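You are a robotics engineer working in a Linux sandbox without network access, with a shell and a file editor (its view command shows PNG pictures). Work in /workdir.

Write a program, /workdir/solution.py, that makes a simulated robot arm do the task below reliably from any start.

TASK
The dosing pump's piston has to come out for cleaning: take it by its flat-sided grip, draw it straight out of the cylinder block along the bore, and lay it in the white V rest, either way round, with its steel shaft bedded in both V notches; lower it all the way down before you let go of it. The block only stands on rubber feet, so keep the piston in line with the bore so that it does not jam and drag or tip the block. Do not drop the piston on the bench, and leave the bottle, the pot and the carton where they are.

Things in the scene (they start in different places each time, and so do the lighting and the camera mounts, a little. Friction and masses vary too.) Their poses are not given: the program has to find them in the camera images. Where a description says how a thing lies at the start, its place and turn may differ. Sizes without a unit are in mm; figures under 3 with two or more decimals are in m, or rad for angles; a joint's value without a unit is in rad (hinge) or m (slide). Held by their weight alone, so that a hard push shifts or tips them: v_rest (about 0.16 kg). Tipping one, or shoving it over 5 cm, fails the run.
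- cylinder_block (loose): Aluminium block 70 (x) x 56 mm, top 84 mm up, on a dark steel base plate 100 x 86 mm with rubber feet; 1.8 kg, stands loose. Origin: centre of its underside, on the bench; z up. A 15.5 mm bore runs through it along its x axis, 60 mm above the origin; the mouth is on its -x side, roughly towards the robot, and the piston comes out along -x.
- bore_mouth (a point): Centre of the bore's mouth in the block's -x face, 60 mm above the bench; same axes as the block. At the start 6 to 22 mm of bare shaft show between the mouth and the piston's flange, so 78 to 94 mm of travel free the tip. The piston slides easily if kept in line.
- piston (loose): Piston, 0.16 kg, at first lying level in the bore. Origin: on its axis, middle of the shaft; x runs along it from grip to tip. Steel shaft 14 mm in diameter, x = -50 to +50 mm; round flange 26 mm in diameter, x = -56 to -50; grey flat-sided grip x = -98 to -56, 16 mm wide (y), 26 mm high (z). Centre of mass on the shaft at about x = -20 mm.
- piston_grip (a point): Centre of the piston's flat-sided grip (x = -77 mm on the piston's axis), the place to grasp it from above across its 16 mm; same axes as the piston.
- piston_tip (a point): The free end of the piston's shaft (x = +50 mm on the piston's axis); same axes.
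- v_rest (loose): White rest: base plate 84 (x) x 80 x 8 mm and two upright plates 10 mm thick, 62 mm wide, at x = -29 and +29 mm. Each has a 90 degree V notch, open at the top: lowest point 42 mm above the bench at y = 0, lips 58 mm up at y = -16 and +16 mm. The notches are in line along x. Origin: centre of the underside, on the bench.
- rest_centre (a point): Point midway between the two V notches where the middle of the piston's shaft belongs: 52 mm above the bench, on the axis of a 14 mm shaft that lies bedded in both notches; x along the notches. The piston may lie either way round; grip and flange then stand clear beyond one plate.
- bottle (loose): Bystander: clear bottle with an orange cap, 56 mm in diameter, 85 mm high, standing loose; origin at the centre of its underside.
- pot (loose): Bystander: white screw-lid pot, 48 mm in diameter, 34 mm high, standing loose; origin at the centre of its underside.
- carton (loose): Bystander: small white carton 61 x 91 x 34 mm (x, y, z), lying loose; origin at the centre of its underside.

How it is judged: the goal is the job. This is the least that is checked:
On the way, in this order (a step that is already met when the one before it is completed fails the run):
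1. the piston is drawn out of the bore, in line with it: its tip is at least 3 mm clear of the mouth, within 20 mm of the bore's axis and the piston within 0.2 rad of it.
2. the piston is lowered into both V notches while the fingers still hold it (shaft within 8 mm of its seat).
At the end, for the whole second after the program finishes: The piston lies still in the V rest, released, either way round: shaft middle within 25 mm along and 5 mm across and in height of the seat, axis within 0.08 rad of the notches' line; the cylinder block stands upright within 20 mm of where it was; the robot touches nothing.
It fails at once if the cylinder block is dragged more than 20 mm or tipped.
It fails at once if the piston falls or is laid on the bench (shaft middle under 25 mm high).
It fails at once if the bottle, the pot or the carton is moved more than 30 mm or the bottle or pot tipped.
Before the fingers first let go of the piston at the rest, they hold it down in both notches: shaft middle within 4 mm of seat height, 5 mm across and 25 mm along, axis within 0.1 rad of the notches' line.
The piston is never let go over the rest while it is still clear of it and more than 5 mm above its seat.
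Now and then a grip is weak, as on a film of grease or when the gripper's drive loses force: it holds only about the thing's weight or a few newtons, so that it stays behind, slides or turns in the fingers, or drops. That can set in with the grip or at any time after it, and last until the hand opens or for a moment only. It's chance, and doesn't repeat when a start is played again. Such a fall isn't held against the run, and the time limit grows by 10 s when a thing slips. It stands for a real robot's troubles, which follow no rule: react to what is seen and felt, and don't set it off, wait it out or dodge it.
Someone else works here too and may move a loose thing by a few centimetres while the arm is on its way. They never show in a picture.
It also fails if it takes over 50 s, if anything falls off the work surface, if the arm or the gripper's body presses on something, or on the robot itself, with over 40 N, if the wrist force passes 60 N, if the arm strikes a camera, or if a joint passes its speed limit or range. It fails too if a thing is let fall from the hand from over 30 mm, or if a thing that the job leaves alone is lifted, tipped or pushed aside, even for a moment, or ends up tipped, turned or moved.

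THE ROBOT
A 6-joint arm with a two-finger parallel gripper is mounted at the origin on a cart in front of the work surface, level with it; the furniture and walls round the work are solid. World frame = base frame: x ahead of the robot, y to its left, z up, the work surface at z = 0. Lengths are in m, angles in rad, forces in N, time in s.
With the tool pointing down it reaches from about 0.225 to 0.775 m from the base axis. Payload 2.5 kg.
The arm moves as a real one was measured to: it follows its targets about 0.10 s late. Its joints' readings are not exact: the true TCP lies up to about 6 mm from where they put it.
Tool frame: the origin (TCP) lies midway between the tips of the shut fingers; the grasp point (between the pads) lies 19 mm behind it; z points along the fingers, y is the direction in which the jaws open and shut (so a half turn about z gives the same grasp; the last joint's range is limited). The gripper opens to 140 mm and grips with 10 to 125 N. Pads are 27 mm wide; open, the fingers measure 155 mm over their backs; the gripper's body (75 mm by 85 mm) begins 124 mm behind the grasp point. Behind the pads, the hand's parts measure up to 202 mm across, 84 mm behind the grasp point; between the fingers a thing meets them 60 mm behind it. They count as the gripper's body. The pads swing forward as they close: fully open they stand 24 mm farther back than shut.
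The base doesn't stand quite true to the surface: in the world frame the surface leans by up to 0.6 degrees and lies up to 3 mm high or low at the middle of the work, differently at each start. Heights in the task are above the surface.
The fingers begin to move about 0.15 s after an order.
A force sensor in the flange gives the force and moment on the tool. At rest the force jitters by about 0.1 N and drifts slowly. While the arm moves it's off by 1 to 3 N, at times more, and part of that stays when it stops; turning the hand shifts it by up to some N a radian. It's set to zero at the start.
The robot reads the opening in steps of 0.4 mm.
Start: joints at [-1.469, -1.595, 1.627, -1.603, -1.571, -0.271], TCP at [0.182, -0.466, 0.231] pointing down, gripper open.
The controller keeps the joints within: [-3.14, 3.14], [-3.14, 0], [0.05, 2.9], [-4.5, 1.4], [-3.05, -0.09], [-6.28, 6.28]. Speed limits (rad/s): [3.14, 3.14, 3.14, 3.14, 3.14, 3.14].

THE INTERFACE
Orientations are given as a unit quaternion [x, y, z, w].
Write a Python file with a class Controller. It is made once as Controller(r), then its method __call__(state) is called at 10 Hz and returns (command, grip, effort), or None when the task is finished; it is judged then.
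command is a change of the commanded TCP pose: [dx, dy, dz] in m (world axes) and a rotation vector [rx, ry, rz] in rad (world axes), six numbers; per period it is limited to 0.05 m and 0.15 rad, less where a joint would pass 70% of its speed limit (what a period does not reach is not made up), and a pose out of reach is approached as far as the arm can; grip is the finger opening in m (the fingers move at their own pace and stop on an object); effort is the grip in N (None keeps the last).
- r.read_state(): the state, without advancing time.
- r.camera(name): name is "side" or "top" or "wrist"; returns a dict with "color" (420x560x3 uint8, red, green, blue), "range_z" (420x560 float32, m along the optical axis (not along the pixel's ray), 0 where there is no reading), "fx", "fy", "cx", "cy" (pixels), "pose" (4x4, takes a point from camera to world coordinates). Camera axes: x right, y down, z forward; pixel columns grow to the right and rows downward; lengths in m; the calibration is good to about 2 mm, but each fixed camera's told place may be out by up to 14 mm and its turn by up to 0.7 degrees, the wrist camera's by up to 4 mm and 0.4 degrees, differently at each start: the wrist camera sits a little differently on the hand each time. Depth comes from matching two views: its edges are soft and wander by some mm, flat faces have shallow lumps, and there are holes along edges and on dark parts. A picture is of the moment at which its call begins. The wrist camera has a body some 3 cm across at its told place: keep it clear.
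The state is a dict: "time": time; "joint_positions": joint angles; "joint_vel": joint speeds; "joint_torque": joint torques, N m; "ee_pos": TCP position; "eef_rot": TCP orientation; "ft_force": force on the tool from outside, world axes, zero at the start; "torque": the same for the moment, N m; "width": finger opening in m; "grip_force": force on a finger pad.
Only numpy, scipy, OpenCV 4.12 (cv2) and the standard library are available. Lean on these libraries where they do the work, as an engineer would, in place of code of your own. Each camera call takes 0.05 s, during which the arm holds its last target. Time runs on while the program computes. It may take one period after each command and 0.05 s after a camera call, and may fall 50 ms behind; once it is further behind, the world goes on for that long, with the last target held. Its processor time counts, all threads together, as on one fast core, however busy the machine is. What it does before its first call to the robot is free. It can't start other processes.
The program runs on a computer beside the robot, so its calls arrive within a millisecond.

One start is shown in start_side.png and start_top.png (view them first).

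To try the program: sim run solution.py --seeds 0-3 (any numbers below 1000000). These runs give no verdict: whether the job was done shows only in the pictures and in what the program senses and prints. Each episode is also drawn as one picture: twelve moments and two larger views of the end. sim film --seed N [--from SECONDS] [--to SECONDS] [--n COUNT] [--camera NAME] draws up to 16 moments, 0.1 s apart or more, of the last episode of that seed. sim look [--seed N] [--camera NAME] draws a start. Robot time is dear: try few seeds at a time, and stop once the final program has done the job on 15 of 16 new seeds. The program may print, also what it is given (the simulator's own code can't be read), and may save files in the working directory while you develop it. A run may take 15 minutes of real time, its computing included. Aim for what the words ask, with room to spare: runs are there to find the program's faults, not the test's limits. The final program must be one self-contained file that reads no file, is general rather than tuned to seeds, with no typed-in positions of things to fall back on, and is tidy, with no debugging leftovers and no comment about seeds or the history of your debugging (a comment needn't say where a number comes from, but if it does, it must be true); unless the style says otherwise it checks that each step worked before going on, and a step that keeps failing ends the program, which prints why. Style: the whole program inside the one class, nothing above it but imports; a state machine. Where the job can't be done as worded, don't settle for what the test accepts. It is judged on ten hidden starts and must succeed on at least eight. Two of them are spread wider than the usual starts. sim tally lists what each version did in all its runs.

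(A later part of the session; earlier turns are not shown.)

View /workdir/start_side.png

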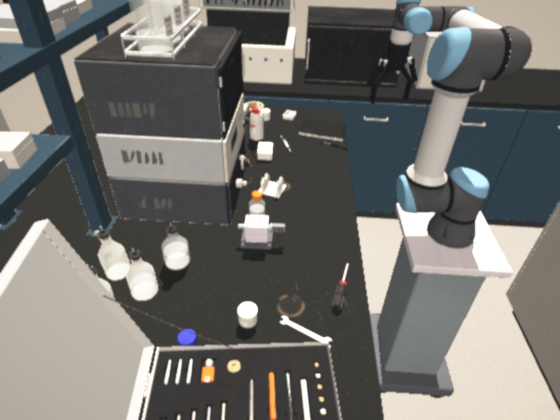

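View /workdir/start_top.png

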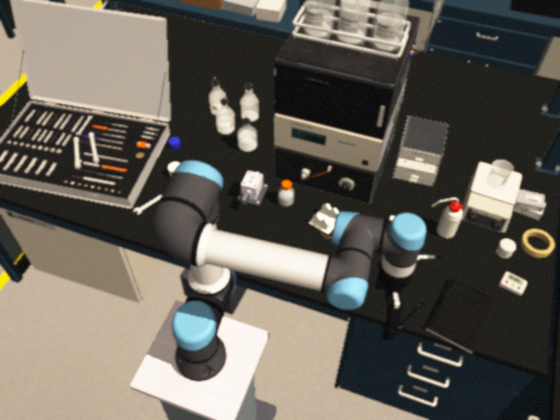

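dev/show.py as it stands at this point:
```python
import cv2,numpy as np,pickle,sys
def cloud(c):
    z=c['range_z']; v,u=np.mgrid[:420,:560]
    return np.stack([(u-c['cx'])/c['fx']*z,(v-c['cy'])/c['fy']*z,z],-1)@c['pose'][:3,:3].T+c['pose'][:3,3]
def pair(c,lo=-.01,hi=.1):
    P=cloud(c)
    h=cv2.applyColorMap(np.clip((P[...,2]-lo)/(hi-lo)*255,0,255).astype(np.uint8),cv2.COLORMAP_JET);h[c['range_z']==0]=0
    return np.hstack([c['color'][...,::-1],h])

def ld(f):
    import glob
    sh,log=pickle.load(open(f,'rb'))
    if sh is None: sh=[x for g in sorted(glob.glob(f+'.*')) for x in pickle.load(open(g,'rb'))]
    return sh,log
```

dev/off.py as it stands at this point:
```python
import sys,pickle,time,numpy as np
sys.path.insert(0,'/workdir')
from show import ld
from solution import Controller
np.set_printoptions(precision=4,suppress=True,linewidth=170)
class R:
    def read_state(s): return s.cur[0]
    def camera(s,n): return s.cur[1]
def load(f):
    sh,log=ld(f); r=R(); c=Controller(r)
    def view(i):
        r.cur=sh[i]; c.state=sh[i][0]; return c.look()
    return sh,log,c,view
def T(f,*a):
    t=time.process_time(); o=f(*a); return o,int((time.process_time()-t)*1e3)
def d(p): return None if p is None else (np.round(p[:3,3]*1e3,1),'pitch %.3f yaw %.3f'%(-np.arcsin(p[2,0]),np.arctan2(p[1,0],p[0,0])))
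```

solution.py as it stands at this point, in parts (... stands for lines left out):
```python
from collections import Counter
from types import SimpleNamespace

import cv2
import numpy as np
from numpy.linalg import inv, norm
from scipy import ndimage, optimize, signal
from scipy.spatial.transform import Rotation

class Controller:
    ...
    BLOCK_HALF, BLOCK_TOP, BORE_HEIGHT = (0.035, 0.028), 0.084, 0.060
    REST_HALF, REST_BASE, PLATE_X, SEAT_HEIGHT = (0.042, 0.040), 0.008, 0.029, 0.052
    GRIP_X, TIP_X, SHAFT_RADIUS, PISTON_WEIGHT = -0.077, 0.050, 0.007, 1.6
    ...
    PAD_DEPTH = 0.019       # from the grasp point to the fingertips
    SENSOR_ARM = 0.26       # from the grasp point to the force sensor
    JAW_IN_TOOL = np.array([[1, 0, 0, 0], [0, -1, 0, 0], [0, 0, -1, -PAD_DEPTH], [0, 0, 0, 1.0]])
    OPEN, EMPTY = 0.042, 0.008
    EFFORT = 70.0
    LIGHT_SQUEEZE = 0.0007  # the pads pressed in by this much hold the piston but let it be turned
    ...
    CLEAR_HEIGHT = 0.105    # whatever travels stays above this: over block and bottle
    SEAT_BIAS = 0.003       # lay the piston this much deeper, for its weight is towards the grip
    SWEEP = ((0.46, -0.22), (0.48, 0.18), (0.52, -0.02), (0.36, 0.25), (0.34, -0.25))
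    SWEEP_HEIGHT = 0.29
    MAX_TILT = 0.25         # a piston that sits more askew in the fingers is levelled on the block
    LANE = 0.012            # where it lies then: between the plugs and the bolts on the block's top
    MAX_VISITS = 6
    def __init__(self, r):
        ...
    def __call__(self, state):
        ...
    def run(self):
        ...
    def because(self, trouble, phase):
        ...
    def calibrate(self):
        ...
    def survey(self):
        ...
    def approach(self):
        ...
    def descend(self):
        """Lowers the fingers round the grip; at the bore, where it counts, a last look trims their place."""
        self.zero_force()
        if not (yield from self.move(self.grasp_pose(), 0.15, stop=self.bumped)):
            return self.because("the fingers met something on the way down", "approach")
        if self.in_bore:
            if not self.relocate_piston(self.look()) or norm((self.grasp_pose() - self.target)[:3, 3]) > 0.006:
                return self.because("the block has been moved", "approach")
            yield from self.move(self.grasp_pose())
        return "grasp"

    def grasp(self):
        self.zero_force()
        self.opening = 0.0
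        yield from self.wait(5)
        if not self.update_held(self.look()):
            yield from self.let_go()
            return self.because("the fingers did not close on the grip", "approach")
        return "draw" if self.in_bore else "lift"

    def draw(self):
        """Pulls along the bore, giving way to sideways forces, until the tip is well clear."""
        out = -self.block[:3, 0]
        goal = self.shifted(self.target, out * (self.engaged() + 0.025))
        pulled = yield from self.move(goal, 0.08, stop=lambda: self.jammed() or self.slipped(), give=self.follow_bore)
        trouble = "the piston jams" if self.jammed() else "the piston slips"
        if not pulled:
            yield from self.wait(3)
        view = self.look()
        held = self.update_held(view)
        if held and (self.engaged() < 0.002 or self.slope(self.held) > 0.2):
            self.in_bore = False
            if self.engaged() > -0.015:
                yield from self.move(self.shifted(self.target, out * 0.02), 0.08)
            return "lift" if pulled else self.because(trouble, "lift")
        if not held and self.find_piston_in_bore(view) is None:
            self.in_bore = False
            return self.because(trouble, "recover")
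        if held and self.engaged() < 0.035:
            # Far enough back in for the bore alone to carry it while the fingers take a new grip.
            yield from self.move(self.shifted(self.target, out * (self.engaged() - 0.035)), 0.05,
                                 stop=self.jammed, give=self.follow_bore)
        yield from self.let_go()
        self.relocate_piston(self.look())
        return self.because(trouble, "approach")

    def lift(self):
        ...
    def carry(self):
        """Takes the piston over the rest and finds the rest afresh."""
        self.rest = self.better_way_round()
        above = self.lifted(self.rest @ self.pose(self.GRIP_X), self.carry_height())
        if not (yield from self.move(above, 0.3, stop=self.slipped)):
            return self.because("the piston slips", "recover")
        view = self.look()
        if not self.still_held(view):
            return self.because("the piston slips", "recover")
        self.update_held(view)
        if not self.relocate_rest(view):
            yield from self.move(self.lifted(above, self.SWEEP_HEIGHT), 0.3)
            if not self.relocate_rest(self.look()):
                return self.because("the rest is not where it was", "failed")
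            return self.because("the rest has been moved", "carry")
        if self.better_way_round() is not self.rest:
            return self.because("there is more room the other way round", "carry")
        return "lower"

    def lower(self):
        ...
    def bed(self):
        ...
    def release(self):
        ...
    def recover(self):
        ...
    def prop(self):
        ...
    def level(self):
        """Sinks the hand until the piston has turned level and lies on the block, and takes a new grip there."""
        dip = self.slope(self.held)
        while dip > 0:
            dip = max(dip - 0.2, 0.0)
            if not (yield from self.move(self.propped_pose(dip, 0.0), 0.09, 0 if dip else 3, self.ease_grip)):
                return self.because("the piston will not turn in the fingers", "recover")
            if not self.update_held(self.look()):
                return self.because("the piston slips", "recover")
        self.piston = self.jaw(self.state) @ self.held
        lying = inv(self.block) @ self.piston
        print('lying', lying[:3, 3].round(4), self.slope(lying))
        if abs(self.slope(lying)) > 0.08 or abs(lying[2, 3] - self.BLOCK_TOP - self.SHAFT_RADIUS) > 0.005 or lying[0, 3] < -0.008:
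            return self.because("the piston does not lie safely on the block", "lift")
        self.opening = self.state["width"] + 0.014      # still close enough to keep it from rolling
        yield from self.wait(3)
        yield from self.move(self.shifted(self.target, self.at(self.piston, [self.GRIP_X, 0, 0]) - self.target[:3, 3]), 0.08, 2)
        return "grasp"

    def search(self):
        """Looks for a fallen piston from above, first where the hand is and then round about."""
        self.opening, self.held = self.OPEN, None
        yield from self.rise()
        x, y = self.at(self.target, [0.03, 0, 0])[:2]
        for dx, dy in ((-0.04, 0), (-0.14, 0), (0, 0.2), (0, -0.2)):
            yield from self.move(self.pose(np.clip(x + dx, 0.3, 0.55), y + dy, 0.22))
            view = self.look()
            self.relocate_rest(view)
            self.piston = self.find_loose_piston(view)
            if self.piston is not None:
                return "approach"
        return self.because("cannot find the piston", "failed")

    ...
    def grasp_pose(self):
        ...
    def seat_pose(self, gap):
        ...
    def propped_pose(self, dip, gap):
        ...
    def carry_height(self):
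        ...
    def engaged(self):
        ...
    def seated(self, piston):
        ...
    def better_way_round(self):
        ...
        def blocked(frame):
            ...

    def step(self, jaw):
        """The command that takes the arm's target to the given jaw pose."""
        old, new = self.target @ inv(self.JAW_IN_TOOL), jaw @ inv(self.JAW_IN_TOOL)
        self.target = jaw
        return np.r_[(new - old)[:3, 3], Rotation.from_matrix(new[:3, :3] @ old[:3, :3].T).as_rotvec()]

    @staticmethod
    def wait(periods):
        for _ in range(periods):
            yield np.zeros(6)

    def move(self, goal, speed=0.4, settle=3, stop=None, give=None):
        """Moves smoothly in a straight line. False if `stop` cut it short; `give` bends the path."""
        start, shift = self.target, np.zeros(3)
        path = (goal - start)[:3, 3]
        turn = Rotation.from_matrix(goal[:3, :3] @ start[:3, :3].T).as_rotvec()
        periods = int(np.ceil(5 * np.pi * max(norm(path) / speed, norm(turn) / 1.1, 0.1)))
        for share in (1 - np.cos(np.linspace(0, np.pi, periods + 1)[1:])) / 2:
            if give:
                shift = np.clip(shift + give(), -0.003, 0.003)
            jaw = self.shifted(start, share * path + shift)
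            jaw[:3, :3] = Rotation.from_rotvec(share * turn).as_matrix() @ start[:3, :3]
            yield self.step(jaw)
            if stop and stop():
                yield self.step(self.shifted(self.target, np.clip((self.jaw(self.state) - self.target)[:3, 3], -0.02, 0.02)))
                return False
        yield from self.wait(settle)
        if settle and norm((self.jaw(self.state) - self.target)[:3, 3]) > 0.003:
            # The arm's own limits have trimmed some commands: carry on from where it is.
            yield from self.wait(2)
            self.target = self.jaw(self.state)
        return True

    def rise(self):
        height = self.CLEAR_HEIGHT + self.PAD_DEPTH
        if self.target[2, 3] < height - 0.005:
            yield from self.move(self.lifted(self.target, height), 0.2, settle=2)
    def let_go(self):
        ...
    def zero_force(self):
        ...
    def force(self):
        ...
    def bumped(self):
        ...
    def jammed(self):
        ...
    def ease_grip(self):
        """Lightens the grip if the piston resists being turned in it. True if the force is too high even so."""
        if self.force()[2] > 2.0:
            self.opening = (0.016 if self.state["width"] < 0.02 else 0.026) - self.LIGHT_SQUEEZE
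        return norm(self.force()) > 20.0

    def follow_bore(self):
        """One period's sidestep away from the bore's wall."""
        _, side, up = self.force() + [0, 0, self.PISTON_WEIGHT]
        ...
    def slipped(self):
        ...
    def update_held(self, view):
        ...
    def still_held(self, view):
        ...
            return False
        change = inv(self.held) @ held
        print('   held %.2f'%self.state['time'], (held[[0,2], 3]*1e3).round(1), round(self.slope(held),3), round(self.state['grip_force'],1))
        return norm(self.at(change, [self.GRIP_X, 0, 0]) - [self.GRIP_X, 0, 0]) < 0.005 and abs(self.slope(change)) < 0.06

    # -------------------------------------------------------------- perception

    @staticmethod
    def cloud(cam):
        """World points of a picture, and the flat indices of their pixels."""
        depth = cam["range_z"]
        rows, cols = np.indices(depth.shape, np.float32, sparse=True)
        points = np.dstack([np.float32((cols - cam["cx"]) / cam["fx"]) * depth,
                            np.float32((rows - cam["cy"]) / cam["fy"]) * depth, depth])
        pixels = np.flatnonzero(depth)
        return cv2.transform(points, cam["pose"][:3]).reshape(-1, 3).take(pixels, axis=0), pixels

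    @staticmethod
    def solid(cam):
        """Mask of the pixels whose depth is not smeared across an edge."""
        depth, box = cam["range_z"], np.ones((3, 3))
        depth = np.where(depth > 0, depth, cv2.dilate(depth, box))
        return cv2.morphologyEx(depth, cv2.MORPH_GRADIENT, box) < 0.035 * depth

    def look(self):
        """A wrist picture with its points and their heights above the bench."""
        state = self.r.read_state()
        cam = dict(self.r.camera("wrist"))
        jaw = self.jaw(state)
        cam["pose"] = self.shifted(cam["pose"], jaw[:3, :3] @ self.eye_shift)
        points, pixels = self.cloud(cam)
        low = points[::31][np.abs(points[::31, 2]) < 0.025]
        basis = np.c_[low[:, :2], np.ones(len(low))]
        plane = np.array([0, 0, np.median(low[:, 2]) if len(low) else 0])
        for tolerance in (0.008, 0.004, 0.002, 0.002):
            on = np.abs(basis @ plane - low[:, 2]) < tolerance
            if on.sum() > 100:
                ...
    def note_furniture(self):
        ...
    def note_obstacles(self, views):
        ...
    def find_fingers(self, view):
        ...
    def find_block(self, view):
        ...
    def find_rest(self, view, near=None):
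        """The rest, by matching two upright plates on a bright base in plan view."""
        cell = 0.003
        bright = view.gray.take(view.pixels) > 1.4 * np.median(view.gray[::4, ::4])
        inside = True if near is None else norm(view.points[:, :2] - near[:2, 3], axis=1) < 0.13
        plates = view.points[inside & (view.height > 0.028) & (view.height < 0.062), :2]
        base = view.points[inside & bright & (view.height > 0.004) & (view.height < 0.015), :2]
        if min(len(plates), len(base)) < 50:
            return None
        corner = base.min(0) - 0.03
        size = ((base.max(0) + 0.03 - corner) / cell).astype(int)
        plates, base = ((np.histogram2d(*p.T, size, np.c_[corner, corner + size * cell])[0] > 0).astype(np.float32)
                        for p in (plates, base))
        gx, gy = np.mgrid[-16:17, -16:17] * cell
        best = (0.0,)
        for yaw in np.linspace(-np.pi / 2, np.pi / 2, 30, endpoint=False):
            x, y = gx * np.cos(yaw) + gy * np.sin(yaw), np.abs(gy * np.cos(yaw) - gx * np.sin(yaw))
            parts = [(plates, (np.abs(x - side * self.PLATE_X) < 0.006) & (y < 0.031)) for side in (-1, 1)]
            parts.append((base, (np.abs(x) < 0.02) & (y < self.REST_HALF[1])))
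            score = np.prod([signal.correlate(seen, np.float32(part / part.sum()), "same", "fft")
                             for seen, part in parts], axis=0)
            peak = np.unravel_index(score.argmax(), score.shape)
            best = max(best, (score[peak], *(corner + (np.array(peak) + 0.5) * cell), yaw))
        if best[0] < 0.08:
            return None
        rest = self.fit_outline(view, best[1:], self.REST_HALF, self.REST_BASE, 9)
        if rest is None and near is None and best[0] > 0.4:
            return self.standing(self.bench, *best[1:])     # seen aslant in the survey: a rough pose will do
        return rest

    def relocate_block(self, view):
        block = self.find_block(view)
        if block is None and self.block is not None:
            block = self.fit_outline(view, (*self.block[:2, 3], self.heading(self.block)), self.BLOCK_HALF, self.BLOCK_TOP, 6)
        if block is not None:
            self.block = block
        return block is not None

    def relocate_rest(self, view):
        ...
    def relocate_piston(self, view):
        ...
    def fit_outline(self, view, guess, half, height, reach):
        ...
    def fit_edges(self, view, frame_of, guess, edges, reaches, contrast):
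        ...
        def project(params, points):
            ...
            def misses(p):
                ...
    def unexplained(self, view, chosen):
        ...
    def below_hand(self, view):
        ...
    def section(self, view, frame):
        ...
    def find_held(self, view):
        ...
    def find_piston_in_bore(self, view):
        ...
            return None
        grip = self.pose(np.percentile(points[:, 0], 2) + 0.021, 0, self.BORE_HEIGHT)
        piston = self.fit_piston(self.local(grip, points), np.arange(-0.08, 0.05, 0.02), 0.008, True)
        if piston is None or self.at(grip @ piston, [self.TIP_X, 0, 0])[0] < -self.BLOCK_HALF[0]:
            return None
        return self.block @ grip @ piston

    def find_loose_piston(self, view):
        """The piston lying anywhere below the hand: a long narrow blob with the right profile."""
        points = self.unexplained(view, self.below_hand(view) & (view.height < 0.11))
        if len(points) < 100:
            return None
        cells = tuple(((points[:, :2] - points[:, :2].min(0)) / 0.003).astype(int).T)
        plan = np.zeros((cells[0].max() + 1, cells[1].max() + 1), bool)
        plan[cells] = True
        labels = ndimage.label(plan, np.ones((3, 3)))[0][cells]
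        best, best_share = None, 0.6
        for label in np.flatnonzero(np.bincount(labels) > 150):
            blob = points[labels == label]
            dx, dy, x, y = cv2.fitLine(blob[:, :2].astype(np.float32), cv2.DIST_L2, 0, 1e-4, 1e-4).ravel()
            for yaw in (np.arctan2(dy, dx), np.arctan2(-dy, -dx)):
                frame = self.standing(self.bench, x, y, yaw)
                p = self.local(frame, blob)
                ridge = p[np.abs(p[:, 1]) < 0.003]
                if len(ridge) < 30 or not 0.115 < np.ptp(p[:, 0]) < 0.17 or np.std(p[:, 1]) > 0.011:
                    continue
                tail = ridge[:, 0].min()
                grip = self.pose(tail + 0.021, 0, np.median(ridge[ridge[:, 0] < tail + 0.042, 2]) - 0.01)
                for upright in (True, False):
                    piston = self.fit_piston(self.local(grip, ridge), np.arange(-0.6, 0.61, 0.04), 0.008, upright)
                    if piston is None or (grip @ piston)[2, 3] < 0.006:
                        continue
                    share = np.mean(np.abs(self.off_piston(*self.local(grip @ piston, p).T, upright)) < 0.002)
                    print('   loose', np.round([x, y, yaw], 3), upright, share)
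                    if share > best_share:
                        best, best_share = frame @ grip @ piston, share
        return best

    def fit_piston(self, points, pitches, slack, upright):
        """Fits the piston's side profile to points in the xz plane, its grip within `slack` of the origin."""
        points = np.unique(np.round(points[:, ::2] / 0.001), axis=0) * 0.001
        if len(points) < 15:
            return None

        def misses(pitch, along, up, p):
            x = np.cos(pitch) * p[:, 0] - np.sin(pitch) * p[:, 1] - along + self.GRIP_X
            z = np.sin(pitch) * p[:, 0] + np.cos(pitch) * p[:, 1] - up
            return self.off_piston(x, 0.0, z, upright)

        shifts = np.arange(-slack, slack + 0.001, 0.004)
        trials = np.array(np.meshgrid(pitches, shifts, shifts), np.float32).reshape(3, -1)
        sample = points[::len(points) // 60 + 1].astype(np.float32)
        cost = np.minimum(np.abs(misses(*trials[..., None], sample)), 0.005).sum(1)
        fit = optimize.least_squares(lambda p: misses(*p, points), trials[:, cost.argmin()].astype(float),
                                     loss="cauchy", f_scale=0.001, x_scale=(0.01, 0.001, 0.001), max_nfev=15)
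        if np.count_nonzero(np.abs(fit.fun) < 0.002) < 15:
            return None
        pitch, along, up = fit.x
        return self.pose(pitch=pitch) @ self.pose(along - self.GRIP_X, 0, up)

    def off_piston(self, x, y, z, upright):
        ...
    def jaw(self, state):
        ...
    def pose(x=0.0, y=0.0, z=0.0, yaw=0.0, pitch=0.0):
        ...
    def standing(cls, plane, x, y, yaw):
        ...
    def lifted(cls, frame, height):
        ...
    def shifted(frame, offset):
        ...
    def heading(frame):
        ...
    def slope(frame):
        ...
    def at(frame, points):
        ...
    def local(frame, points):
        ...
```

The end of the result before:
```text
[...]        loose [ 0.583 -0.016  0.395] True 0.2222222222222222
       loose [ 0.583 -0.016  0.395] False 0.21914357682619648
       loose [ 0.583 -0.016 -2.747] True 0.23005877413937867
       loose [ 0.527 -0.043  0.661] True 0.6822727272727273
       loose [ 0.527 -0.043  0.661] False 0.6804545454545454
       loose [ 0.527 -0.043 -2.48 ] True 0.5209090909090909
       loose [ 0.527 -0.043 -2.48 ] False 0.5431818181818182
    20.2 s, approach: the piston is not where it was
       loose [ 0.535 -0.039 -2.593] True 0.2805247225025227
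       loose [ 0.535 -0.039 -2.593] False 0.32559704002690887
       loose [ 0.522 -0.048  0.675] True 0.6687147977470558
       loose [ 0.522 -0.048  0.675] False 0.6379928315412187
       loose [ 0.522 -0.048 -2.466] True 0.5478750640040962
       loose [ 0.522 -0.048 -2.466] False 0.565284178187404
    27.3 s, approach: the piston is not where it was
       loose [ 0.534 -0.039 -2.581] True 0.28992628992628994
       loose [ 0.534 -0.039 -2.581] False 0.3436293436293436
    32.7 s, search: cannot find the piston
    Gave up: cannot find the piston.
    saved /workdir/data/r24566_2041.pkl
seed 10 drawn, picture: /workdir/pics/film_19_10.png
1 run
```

```bash
cd /workdir; python3 -c "
import sys;sys.path.insert(0,'dev')
from show import *
sh,l=ld('data/r24566_2041.pkl');print([(i,round(s[0]['time'],1)) for i,s in enumerate(sh)])
cv2.imwrite('pics/a.png',np.vstack([pair(sh[i][1],0,.06) for i in (-10,-8,-7)]))"
```

View /workdir/pics/a.png

```text
[(0, 0.0), (1, 0.8), (2, 2.9), (3, 4.8), (4, 6.0), (5, 7.1), (6, 8.2), (7, 8.5), (8, 8.9), (9, 9.2), (10, 9.6), (11, 9.9), (12, 10.3), (13, 10.6), (14, 11.1), (15, 12.1), (16, 12.5), (17, 12.8), (18, 13.2), (19, 13.5), (20, 14.8), (21, 15.5), (22, 16.9), (23, 18.8), (24, 20.2), (25, 21.5), (26, 22.3), (27, 23.8), (28, 25.8), (29, 27.3), (30, 28.6), (31, 29.4), (32, 30.7), (33, 32.7)]
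```

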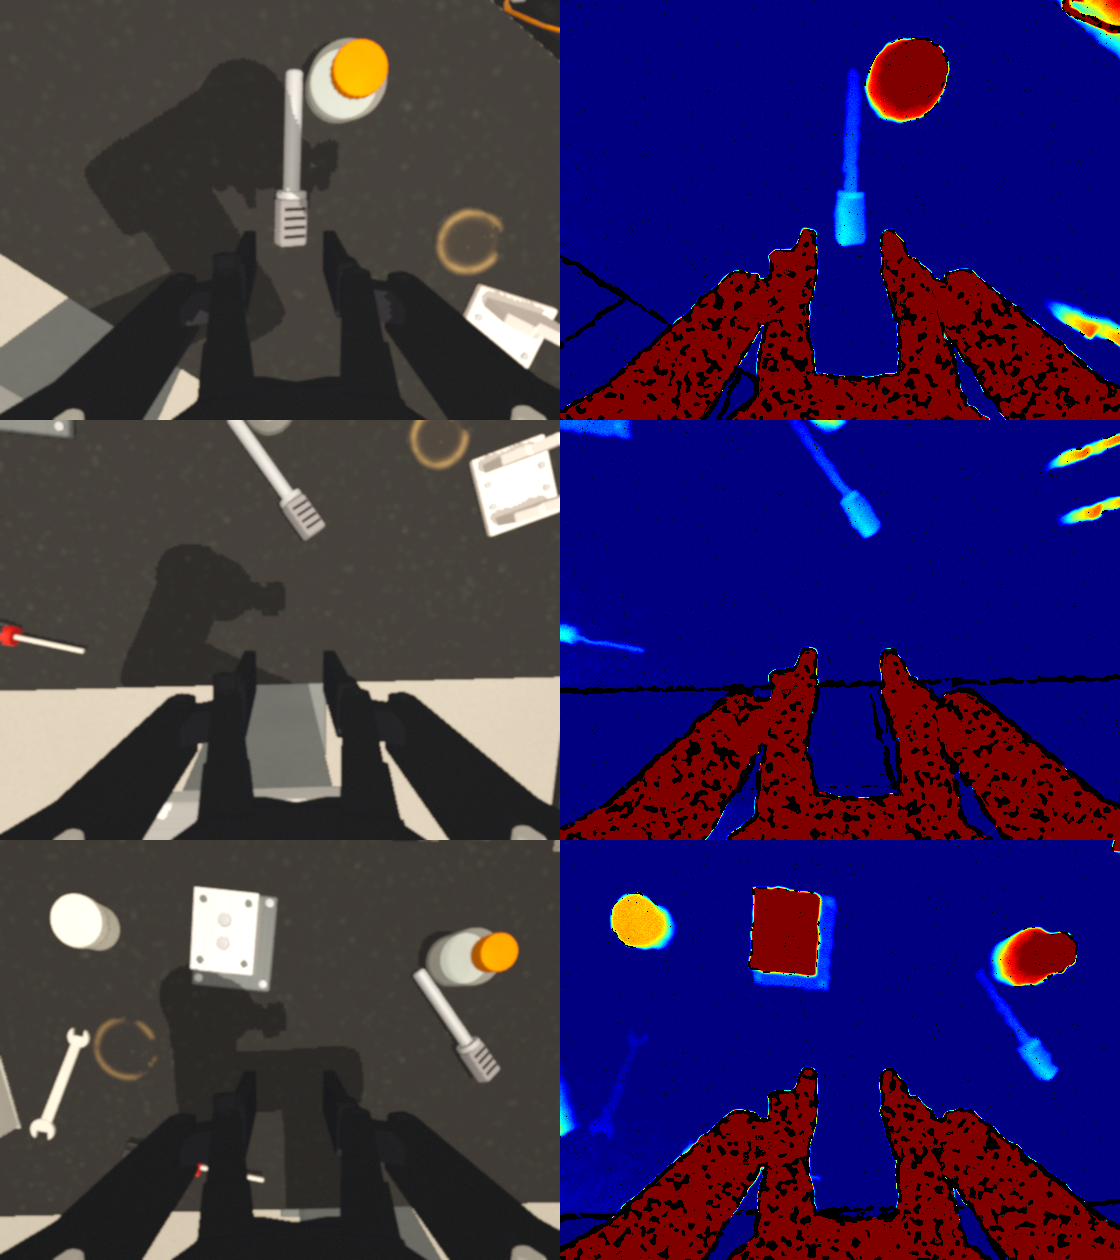

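```bash
cd /workdir; python3 - <<'E'
s=open('solution.py').read()
def rep(a,b):
    global s
    assert s.count(a)==1,a
    s=s.replace(a,b)
def between(a,b,new):
    global s
    i=s.index(a); j=s.index(b,i); s=s[:i]+new+s[j:]
between("    def find_loose_piston(self","    def fit_piston(self",'''    def find_loose_piston(self, view):
        """The piston lying anywhere below the hand: a narrow ridge in plan view that has the right shape."""
        points = self.unexplained(view, self.below_hand(view) & (view.height < 0.11))
        if len(points) < 100:
            return None

        def ridge(x, y):
            core, flanks = (abs(x) < 0.074) & (abs(y) < 0.004), (abs(x) < 0.074) & (abs(abs(y) - 0.021) < 0.003)
            return [core / core.sum() - flanks / flanks.sum()]

        best, best_share = None, 0.7
        for score, x, y, yaw in self.match_plan([points], ridge, 0.08, 3):
            if score < 0.5:
                break
            for turn, upright in product((0, np.pi), (True, False)):
                frame = self.standing(self.bench, x, y, yaw + turn) @ self.pose(0.024)
                piston, share = self.fit_lying(self.local(frame, points), upright)
                print('   loose', np.round([score, x, y, yaw + turn], 3), upright, share)
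                if share > best_share:
                    best, best_share = frame @ piston, share
        return best

    def fit_lying(self, points, upright):
        """Fits the piston to points along the x axis. Returns its pose and a score from 0 to 1."""
        points = points[(np.abs(points[:, 0] + 0.024) < 0.085) & (np.abs(points[:, 1]) < 0.016)]
        points = points[::len(points) // 400 + 1]
        x, y, z = points[np.abs(points[:, 1]) < 0.005].T
        if len(x) < 20:
            return None, 0.0
        rise, height = np.polyfit(x, z - np.where(x > -0.05, self.SHAFT_RADIUS, 0.013 if upright else 0.008), 1)
        fit = optimize.least_squares(lambda p: self.off_piston(*self.local(self.pose(*p), points).T, upright),
                                     (0, 0, height, 0, -np.arctan(rise)), loss="soft_l1", f_scale=0.0005,
                                     x_scale=(0.001, 0.001, 0.001, 0.01, 0.01), max_nfev=12)
        piston, matched = self.pose(*fit.x), np.abs(fit.fun) < 0.002
        covered = np.histogram(self.local(piston, points[matched])[:, 0], 12, (-0.095, 0.045))[0] > 0
        return piston, matched.mean() * covered.mean() * (piston[2, 3] > 0.006)

''')
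between("        cell = 0.003\n        bright","        rest = self.fit_outline(view, best[1:]",'''        bright = view.gray.take(view.pixels) > 1.4 * np.median(view.gray[::4, ::4])
        inside = True if near is None else norm(view.points[:, :2] - near[:2, 3], axis=1) < 0.13
        plates = view.points[inside & (view.height > 0.028) & (view.height < 0.062)]
        base = view.points[inside & bright & (view.height > 0.004) & (view.height < 0.015)]
        if min(len(plates), len(base)) < 50:
            return None

        def parts(x, y):
            masks = [(abs(x) < 0.02) & (abs(y) < self.REST_HALF[1])]
            masks += [(abs(x - side * self.PLATE_X) < 0.006) & (abs(y) < 0.031) for side in (-1, 1)]
            return [mask / mask.sum() for mask in masks]

        score, *guess = self.match_plan([base, plates, plates], parts, 0.048, 1)[0]
        if score < 0.08:
            return None
''')
rep("rest = self.fit_outline(view, best[1:],","rest = self.fit_outline(view, guess,")
rep("best[0] > 0.4","score > 0.4")
rep("self.standing(self.bench, *best[1:])","self.standing(self.bench, *guess)")
rep("""    def relocate_block(self""",'''    @staticmethod
    def match_plan(layers, template, radius, count):
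        """The `count` best places (score, x, y, yaw) of a template that looks the same after a half turn.

        `template(x, y)` gives one weight map for each layer of points; the layers' scores are multiplied.
        """
        cell = 0.003
        corner = layers[0][:, :2].min(0) - 0.03
        size = ((layers[0][:, :2].max(0) + 0.03 - corner) / cell).astype(int)
        plans = [np.float32(np.histogram2d(*p[:, :2].T, size, np.c_[corner, corner + size * cell])[0] > 0) for p in layers]
        gx, gy = (np.indices([2 * round(radius / cell) + 1] * 2) - round(radius / cell)) * cell
        yaws = np.arange(-np.pi / 2, np.pi / 2, 1.7 * cell / radius)
        scores = []
        for yaw in yaws:
            weights = template(gx * np.cos(yaw) + gy * np.sin(yaw), gy * np.cos(yaw) - gx * np.sin(yaw))
            scores.append(np.prod([signal.correlate(plan, np.float32(w), "same", "fft")
                                   for plan, w in zip(plans, weights)], axis=0))
        score, turn, places = np.max(scores, axis=0), np.argmax(scores, axis=0), []
        for _ in range(count):
            i, j = np.unravel_index(score.argmax(), score.shape)
            places.append((score[i, j], *(corner + (np.array([i, j]) + 0.5) * cell), yaws[turn[i, j]]))
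            score[max(i - 15, 0):i + 16, max(j - 15, 0):j + 16] = 0
        return places

    def relocate_block(self''')
rep("from collections import Counter\n","from collections import Counter\nfrom itertools import product\n")
rep("""        self.update_held(view)
        self.zero_force()
        yield from self.move(self.propped_pose(self.slope(self.held), -0.003), 0.015, 2, lambda: self.force()[2] > 2.0)
        self.ease_grip()
        yield from self.wait(2)
        return "level"
""","""        self.zero_force()
        touching = 0
        for _ in range(20):
            touching += self.force()[2] > 1.0
            if self.ease_grip() or self.opening > 0 or touching > 3:
                yield from self.wait(2)
                return "level"
            yield self.step(self.shifted(self.target, [0, 0, -0.0008]))
        # A weak grip lets a shallow piston turn without any force worth feeling.
        if self.update_held(self.look()) and self.slope(self.held) < 1.0:
            return "level"
        return self.because("the tip does not meet the block", "recover")
""")
between("        dip = self.slope(self.held)\n        while","        self.piston = self.jaw(self.state) @ self.held",'''        for _ in range(12):
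            dip = self.slope(self.held)
            goal = self.propped_pose(max(dip - 0.2, 0.0), 0.0)
            if dip > 0.8:
                # Only friction keeps a steep piston's tip in place, so it is held down by feel.
                goal = self.shifted(self.target, (goal - self.propped_pose(dip, 0.0))[:3, 3])
            turned = yield from self.move(goal, 0.08, 1 if dip > 0.2 else 3, self.ease_grip,
                                          self.press_tip if dip > 0.8 else None)
            view = self.look()
            if not self.update_held(view):
                return self.because("the piston slips", "recover")
            tip = self.local(self.block, self.at(view.jaw @ self.held, [self.TIP_X, 0, 0]))
            print('tip', tip.round(4))
            if not turned or tip[0] < 0.006 - self.BLOCK_HALF[0]:
                return self.because("the piston will not turn in the fingers", "lift")
            if dip <= 0.2:
                break
''')
rep("""        if self.force()[2] > 2.0:
            self.opening = (0.016""","""        if self.force()[2] > 5.0:
            self.opening = (0.016""")
rep("""        return norm(self.force()) > 20.0
""","""        return norm(self.force()) > 20.0

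    def press_tip(self):
        return np.array([0, 0, np.clip(0.00012 * (self.force()[2] - 7.0), -0.0004, 0.001)])
""")
rep("""        x, y = self.at(self.target, [0.03, 0, 0])[:2]
        for dx, dy in ((-0.04, 0), (-0.14, 0), (0, 0.2), (0, -0.2)):
            yield from self.move(self.pose(np.clip(x + dx, 0.3, 0.55), y + dy, 0.22))
            view = self.look()
            self.relocate_rest(view)
""","""        x, y = self.at(self.target, [0.05, 0, 0])[:2]
        for dx, dy in ((-0.09, 0), (-0.19, 0), (0.02, -0.15), (0.02, 0.15), (-0.15, 0.25), (-0.15, -0.3)):
            yield from self.move(self.pose(np.clip(x + dx, 0.27, 0.55), y + dy, self.SWEEP_HEIGHT))
            view = self.look()
            self.relocate_rest(view)
""")
rep("""        periods = int(np.ceil(5 * np.pi * max(norm(path) / speed, norm(turn) / 1.1, 0.1)))
""","""        if abs(turn[2]) > 1.5 and abs(self.state["joint_positions"][5] - turn[2]) > 4.8:
            turn *= 1 - 2 * np.pi / norm(turn)      # the long way round keeps the last joint in range
        periods = int(np.ceil(5 * np.pi * max(norm(path) / speed, norm(turn) / 1.3, 0.1)))
""")
rep("""        if settle and norm((self.jaw(self.state) - self.target)[:3, 3]) > 0.003:
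""","""        error = self.jaw(self.state) - self.target
        if settle >= 3 and (norm(error[:3, 3]) > 0.003 or norm(error[:3, :3]) > 0.03):
""")
open('solution.py','w').write(s)
E
cat > dev/t6.py <<'E'
from off import *
sh,log,c,view=load(sys.argv[1]); c.eye_shift-=c.find_fingers(view(1)); c.rest=c.find_rest(view(2)); c.block=c.find_block(view(4))
for i in eval(sys.argv[2]):
    v=view(i); c.relocate_rest(v); p,t=T(c.find_loose_piston,v); print(i,d(p),t)
    if p is not None: c.seated(p)
E
export OMP_NUM_THREADS=1; python3 dev/t6.py data/r24566_2041.pkl 'range(20,28)' | grep -v outline; python3 dev/t6.py data/r24571_2034.pkl '[-1]'; python3 dev/t6.py data/r23287_1353.pkl '[-1]'
```

```text
   loose [0.964 0.366 0.271 1.362] True 0.17705382436260625
   loose [0.964 0.366 0.271 1.362] False 0.19995278564683663
   loose [0.964 0.366 0.271 4.503] True 0.5637393767705382
   loose [0.964 0.366 0.271 4.503] False 0.6657223796033994
   loose [ 0.865  0.54  -0.035  0.66 ] True 0.4816753926701571
   loose [ 0.865  0.54  -0.035  0.66 ] False 0.42670157068062825
   loose [ 0.865  0.54  -0.035  3.802] True 0.39267015706806285
   loose [ 0.865  0.54  -0.035  3.802] False 0.3717277486910995
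   loose [0.794 0.378 0.319 1.362] True 0.3066271018793274
   loose [0.794 0.378 0.319 1.362] False 0.4807121661721069
   loose [0.794 0.378 0.319 4.503] True 0.4055390702274975
   loose [0.794 0.378 0.319 4.503] False 0.28486646884273
20 None 299
   loose [0.972 0.365 0.264 1.362] True 0.24537037037037035
   loose [0.972 0.365 0.264 1.362] False 0.3005050505050505
   loose [0.972 0.365 0.264 4.503] True 0.5606060606060606
   loose [0.972 0.365 0.264 4.503] False 0.6868686868686869
   loose [0.824 0.377 0.315 1.362] True 0.24352331606217617
   loose [0.824 0.377 0.315 1.362] False 0.4216321243523316
   loose [0.824 0.377 0.315 4.503] True 0.5224525043177893
   loose [0.824 0.377 0.315 4.503] False 0.33031088082901555
   loose [ 0.652  0.503 -0.063  0.724] True 0.3407258064516129
   loose [ 0.652  0.503 -0.063  0.724] False 0.3407258064516129
   loose [ 0.652  0.503 -0.063  3.866] True 0.2439516129032258
   loose [ 0.652  0.503 -0.063  3.866] False 0.3346774193548387
21 None 268
   loose [ 0.849  0.547 -0.032  0.469] True 0.2085537918871252
   loose [ 0.849  0.547 -0.032  0.469] False 0.17857142857142858
   loose [ 0.849  0.547 -0.032  3.611] True 0.20127865961199293
   loose [ 0.849  0.547 -0.032  3.611] False 0.18298059964726632
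   loose [0.806 0.619 0.517 0.023] True 0.1693051890941073
   loose [0.806 0.619 0.517 0.023] False 0.24428320140721194
   loose [0.806 0.619 0.517 3.165] True 0.1644678979771328
   loose [0.806 0.619 0.517 3.165] False 0.14995602462620933
   loose [0.682 0.571 0.514 0.15 ] True 0.16122278056951425
   loose [0.682 0.571 0.514 0.15 ] False 0.30904522613065327
   loose [0.682 0.571 0.514 3.292] True 0.15201005025125627
   loose [0.682 0.571 0.514 3.292] False 0.28391959798994976
22 None 278
   loose [ 0.955  0.533 -0.031  0.66 ] True 0.7971830985915493
   loose [ 0.955  0.533 -0.031  0.66 ] False 0.8225352112676056
   loose [ 0.955  0.533 -0.031  3.802] True 0.352112676056338
   loose [ 0.955  0.533 -0.031  3.802] False 0.6
   loose [0.618 0.581 0.002 0.597] True 0.5928270042194094
   loose [0.618 0.581 0.002 0.597] False 0.6590717299578058
   loose [0.618 0.581 0.002 3.738] True 0.7299578059071731
   loose [0.618 0.581 0.002 3.738] False 0.7890295358649789
   loose [ 0.6    0.485 -0.073  0.724] True 0.26895119418483904
   loose [ 0.6    0.485 -0.073  0.724] False 0.26895119418483904
   loose [ 0.6    0.485 -0.073  3.866] True 0.2762201453790239
   loose [ 0.6    0.485 -0.073  3.866] False 0.2725856697819315
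23 (array([556.8, -18.9,   5.3]), 'pitch 0.065 yaw 0.614') 276
seat [121.5 253.6   9.5] [ 0.268 -0.064]
   loose [ 0.875  0.537 -0.034  0.66 ] True 0.770618556701031
   loose [ 0.875  0.537 -0.034  0.66 ] False 0.8092783505154639
   loose [ 0.875  0.537 -0.034  3.802] True 0.595360824742268
   loose [ 0.875  0.537 -0.034  3.802] False 0.6211340206185567
   loose [ 0.604  0.489 -0.07   0.66 ] True 0.5520833333333334
   loose [ 0.604  0.489 -0.07   0.66 ] False 0.49687499999999996
   loose [ 0.604  0.489 -0.07   3.802] True 0.3133333333333333
   loose [ 0.604  0.489 -0.07   3.802] False 0.35333333333333333
24 (array([555.3, -22.4,   4.7]), 'pitch 0.073 yaw 0.625') 212
seat [119.  250.8   8.9] [ 0.278 -0.072]
   loose [ 0.895  0.533 -0.037  0.66 ] True 0.7311827956989247
   loose [ 0.895  0.533 -0.037  0.66 ] False 0.8010752688172043
   loose [ 0.895  0.533 -0.037  3.802] True 0.5295698924731183
   loose [ 0.895  0.533 -0.037  3.802] False 0.5913978494623656
   loose [0.705 0.353 0.221 1.362] True 0.48096707818930046
   loose [0.705 0.353 0.221 1.362] False 0.5195473251028807
   loose [0.705 0.353 0.221 4.503] True 0.0
   loose [0.705 0.353 0.221 4.503] False 0.625
   loose [ 0.609  0.485 -0.07   0.597] True 0.38657407407407407
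   loose [ 0.609  0.485 -0.07   0.597] False 0.38888888888888884
   loose [ 0.609  0.485 -0.07   3.738] True 0.30246913580246915
   loose [ 0.609  0.485 -0.07   3.738] False 0.3587962962962963
25 (array([555.5, -21.6,   4.2]), 'pitch 0.075 yaw 0.617') 244
seat [119.2 250.9   9.6] [ 0.266 -0.072]
   loose [ 0.96   0.536 -0.033  0.66 ] True 0.7594594594594595
   loose [ 0.96   0.536 -0.033  0.66 ] False 0.8162162162162162
   loose [ 0.96   0.536 -0.033  3.802] True 0.4918918918918919
   loose [ 0.96   0.536 -0.033  3.802] False 0.5432432432432432
   loose [0.608 0.356 0.234 1.425] True 0.5112612612612613
   loose [0.608 0.356 0.234 1.425] False 0.44244244244244246
   loose [0.608 0.356 0.234 4.567] True 0.0
   loose [0.608 0.356 0.234 4.567] False 0.0
   loose [ 0.589  0.488 -0.072  0.724] True 0.22771836007130128
   loose [ 0.589  0.488 -0.072  0.724] False 0.22771836007130128
   loose [ 0.589  0.488 -0.072  3.866] True 0.26047237076648844
   loose [ 0.589  0.488 -0.072  3.866] False 0.2667112299465241
26 (array([557.3, -18.5,   3.6]), 'pitch 0.072 yaw 0.629') 372
seat [120.6 250.7   9.4] [ 0.279 -0.07 ]
   loose [ 0.885  0.54  -0.038  0.66 ] True 0.4484536082474227
   loose [ 0.885  0.54  -0.038  0.66 ] False 0.4639175257731959
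   loose [ 0.885  0.54  -0.038  3.802] True 0.39948453608247425
   loose [ 0.885  0.54  -0.038  3.802] False 0.297680412371134
   loose [ 0.631  0.492 -0.077  0.724] True 0.2565597667638484
   loose [ 0.631  0.492 -0.077  0.724] False 0.2565597667638484
   loose [ 0.631  0.492 -0.077  3.866] True 0.2662779397473275
   loose [ 0.631  0.492 -0.077  3.866] False 0.3304178814382896
27 None 225
   outline [ 0.4623 -0.2377 -0.1895] [ 0.4627 -0.238  -0.1773] 1.0
   outline [ 0.6776  0.2221 -0.4548] [ 0.6768  0.222  -0.4581] 0.984375
   outline [ 0.4637 -0.2358 -0.1895] [ 0.4634 -0.2363 -0.1763] 0.90625
   loose [ 0.977  0.442 -0.233 -0.168] True 0.9808219178082191
   loose [ 0.977  0.442 -0.233 -0.168] False 0.821917808219178
   loose [ 0.977  0.442 -0.233  2.973] True 0.7616438356164383
   loose [ 0.977  0.442 -0.233  2.973] False 0.6602739726027397
   loose [ 0.677  0.49  -0.242 -0.168] True 0.5462184873949579
   loose [ 0.677  0.49  -0.242 -0.168] False 0.569327731092437
   loose [ 0.677  0.49  -0.242  2.973] True 0.6281512605042017
   loose [ 0.677  0.49  -0.242  2.973] False 0.6281512605042017
   loose [ 0.669  0.394 -0.227 -0.168] True 0.5483668341708543
   loose [ 0.669  0.394 -0.227 -0.168] False 0.5483668341708543
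   loose [ 0.669  0.394 -0.227  2.973] True 0.478643216080402
   loose [ 0.669  0.394 -0.227  2.973] False 0.5238693467336684
-1 (array([ 466. , -236.9,   45.7]), 'pitch 0.005 yaw -0.177') 255
seat [ 2.4  0.7 51.7] [-0.001 -0.   ]
   outline [ 0.5092 -0.0838 -0.402 ] [ 0.5086 -0.0853 -0.4247] 0.9375
   outline [ 0.6544  0.1576 -0.215 ] [ 0.654   0.1574 -0.2148] 0.953125
   outline [ 0.5124 -0.086  -0.402 ] [ 0.5116 -0.0867 -0.4244] 0.90625
   loose [ 0.985  0.495 -0.079 -0.423] True 0.9759358288770054
   loose [ 0.985  0.495 -0.079 -0.423] False 0.8288770053475936
   loose [ 0.985  0.495 -0.079  2.718] True 0.7700534759358288
   loose [ 0.985  0.495 -0.079  2.718] False 0.713903743315508
   loose [ 0.672  0.447 -0.058 -0.36 ] True 0.5464824120603016
   loose [ 0.672  0.447 -0.058 -0.36 ] False 0.5445979899497487
   loose [ 0.672  0.447 -0.058  2.782] True 0.48429648241206025
   loose [ 0.672  0.447 -0.058  2.782] False 0.535175879396985
   loose [ 0.639  0.543 -0.1   -0.423] True 0.5497159090909091
   loose [ 0.639  0.543 -0.1   -0.423] False 0.6264204545454546
   loose [ 0.639  0.543 -0.1    2.718] True 0.6669034090909091
   loose [ 0.639  0.543 -0.1    2.718] False 0.6669034090909091
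-1 (array([514.6, -87.8,  50.6]), 'pitch 0.015 yaw -0.428') 257
seat [ 2.2  0.4 51.9] [-0.003  0.003]
```

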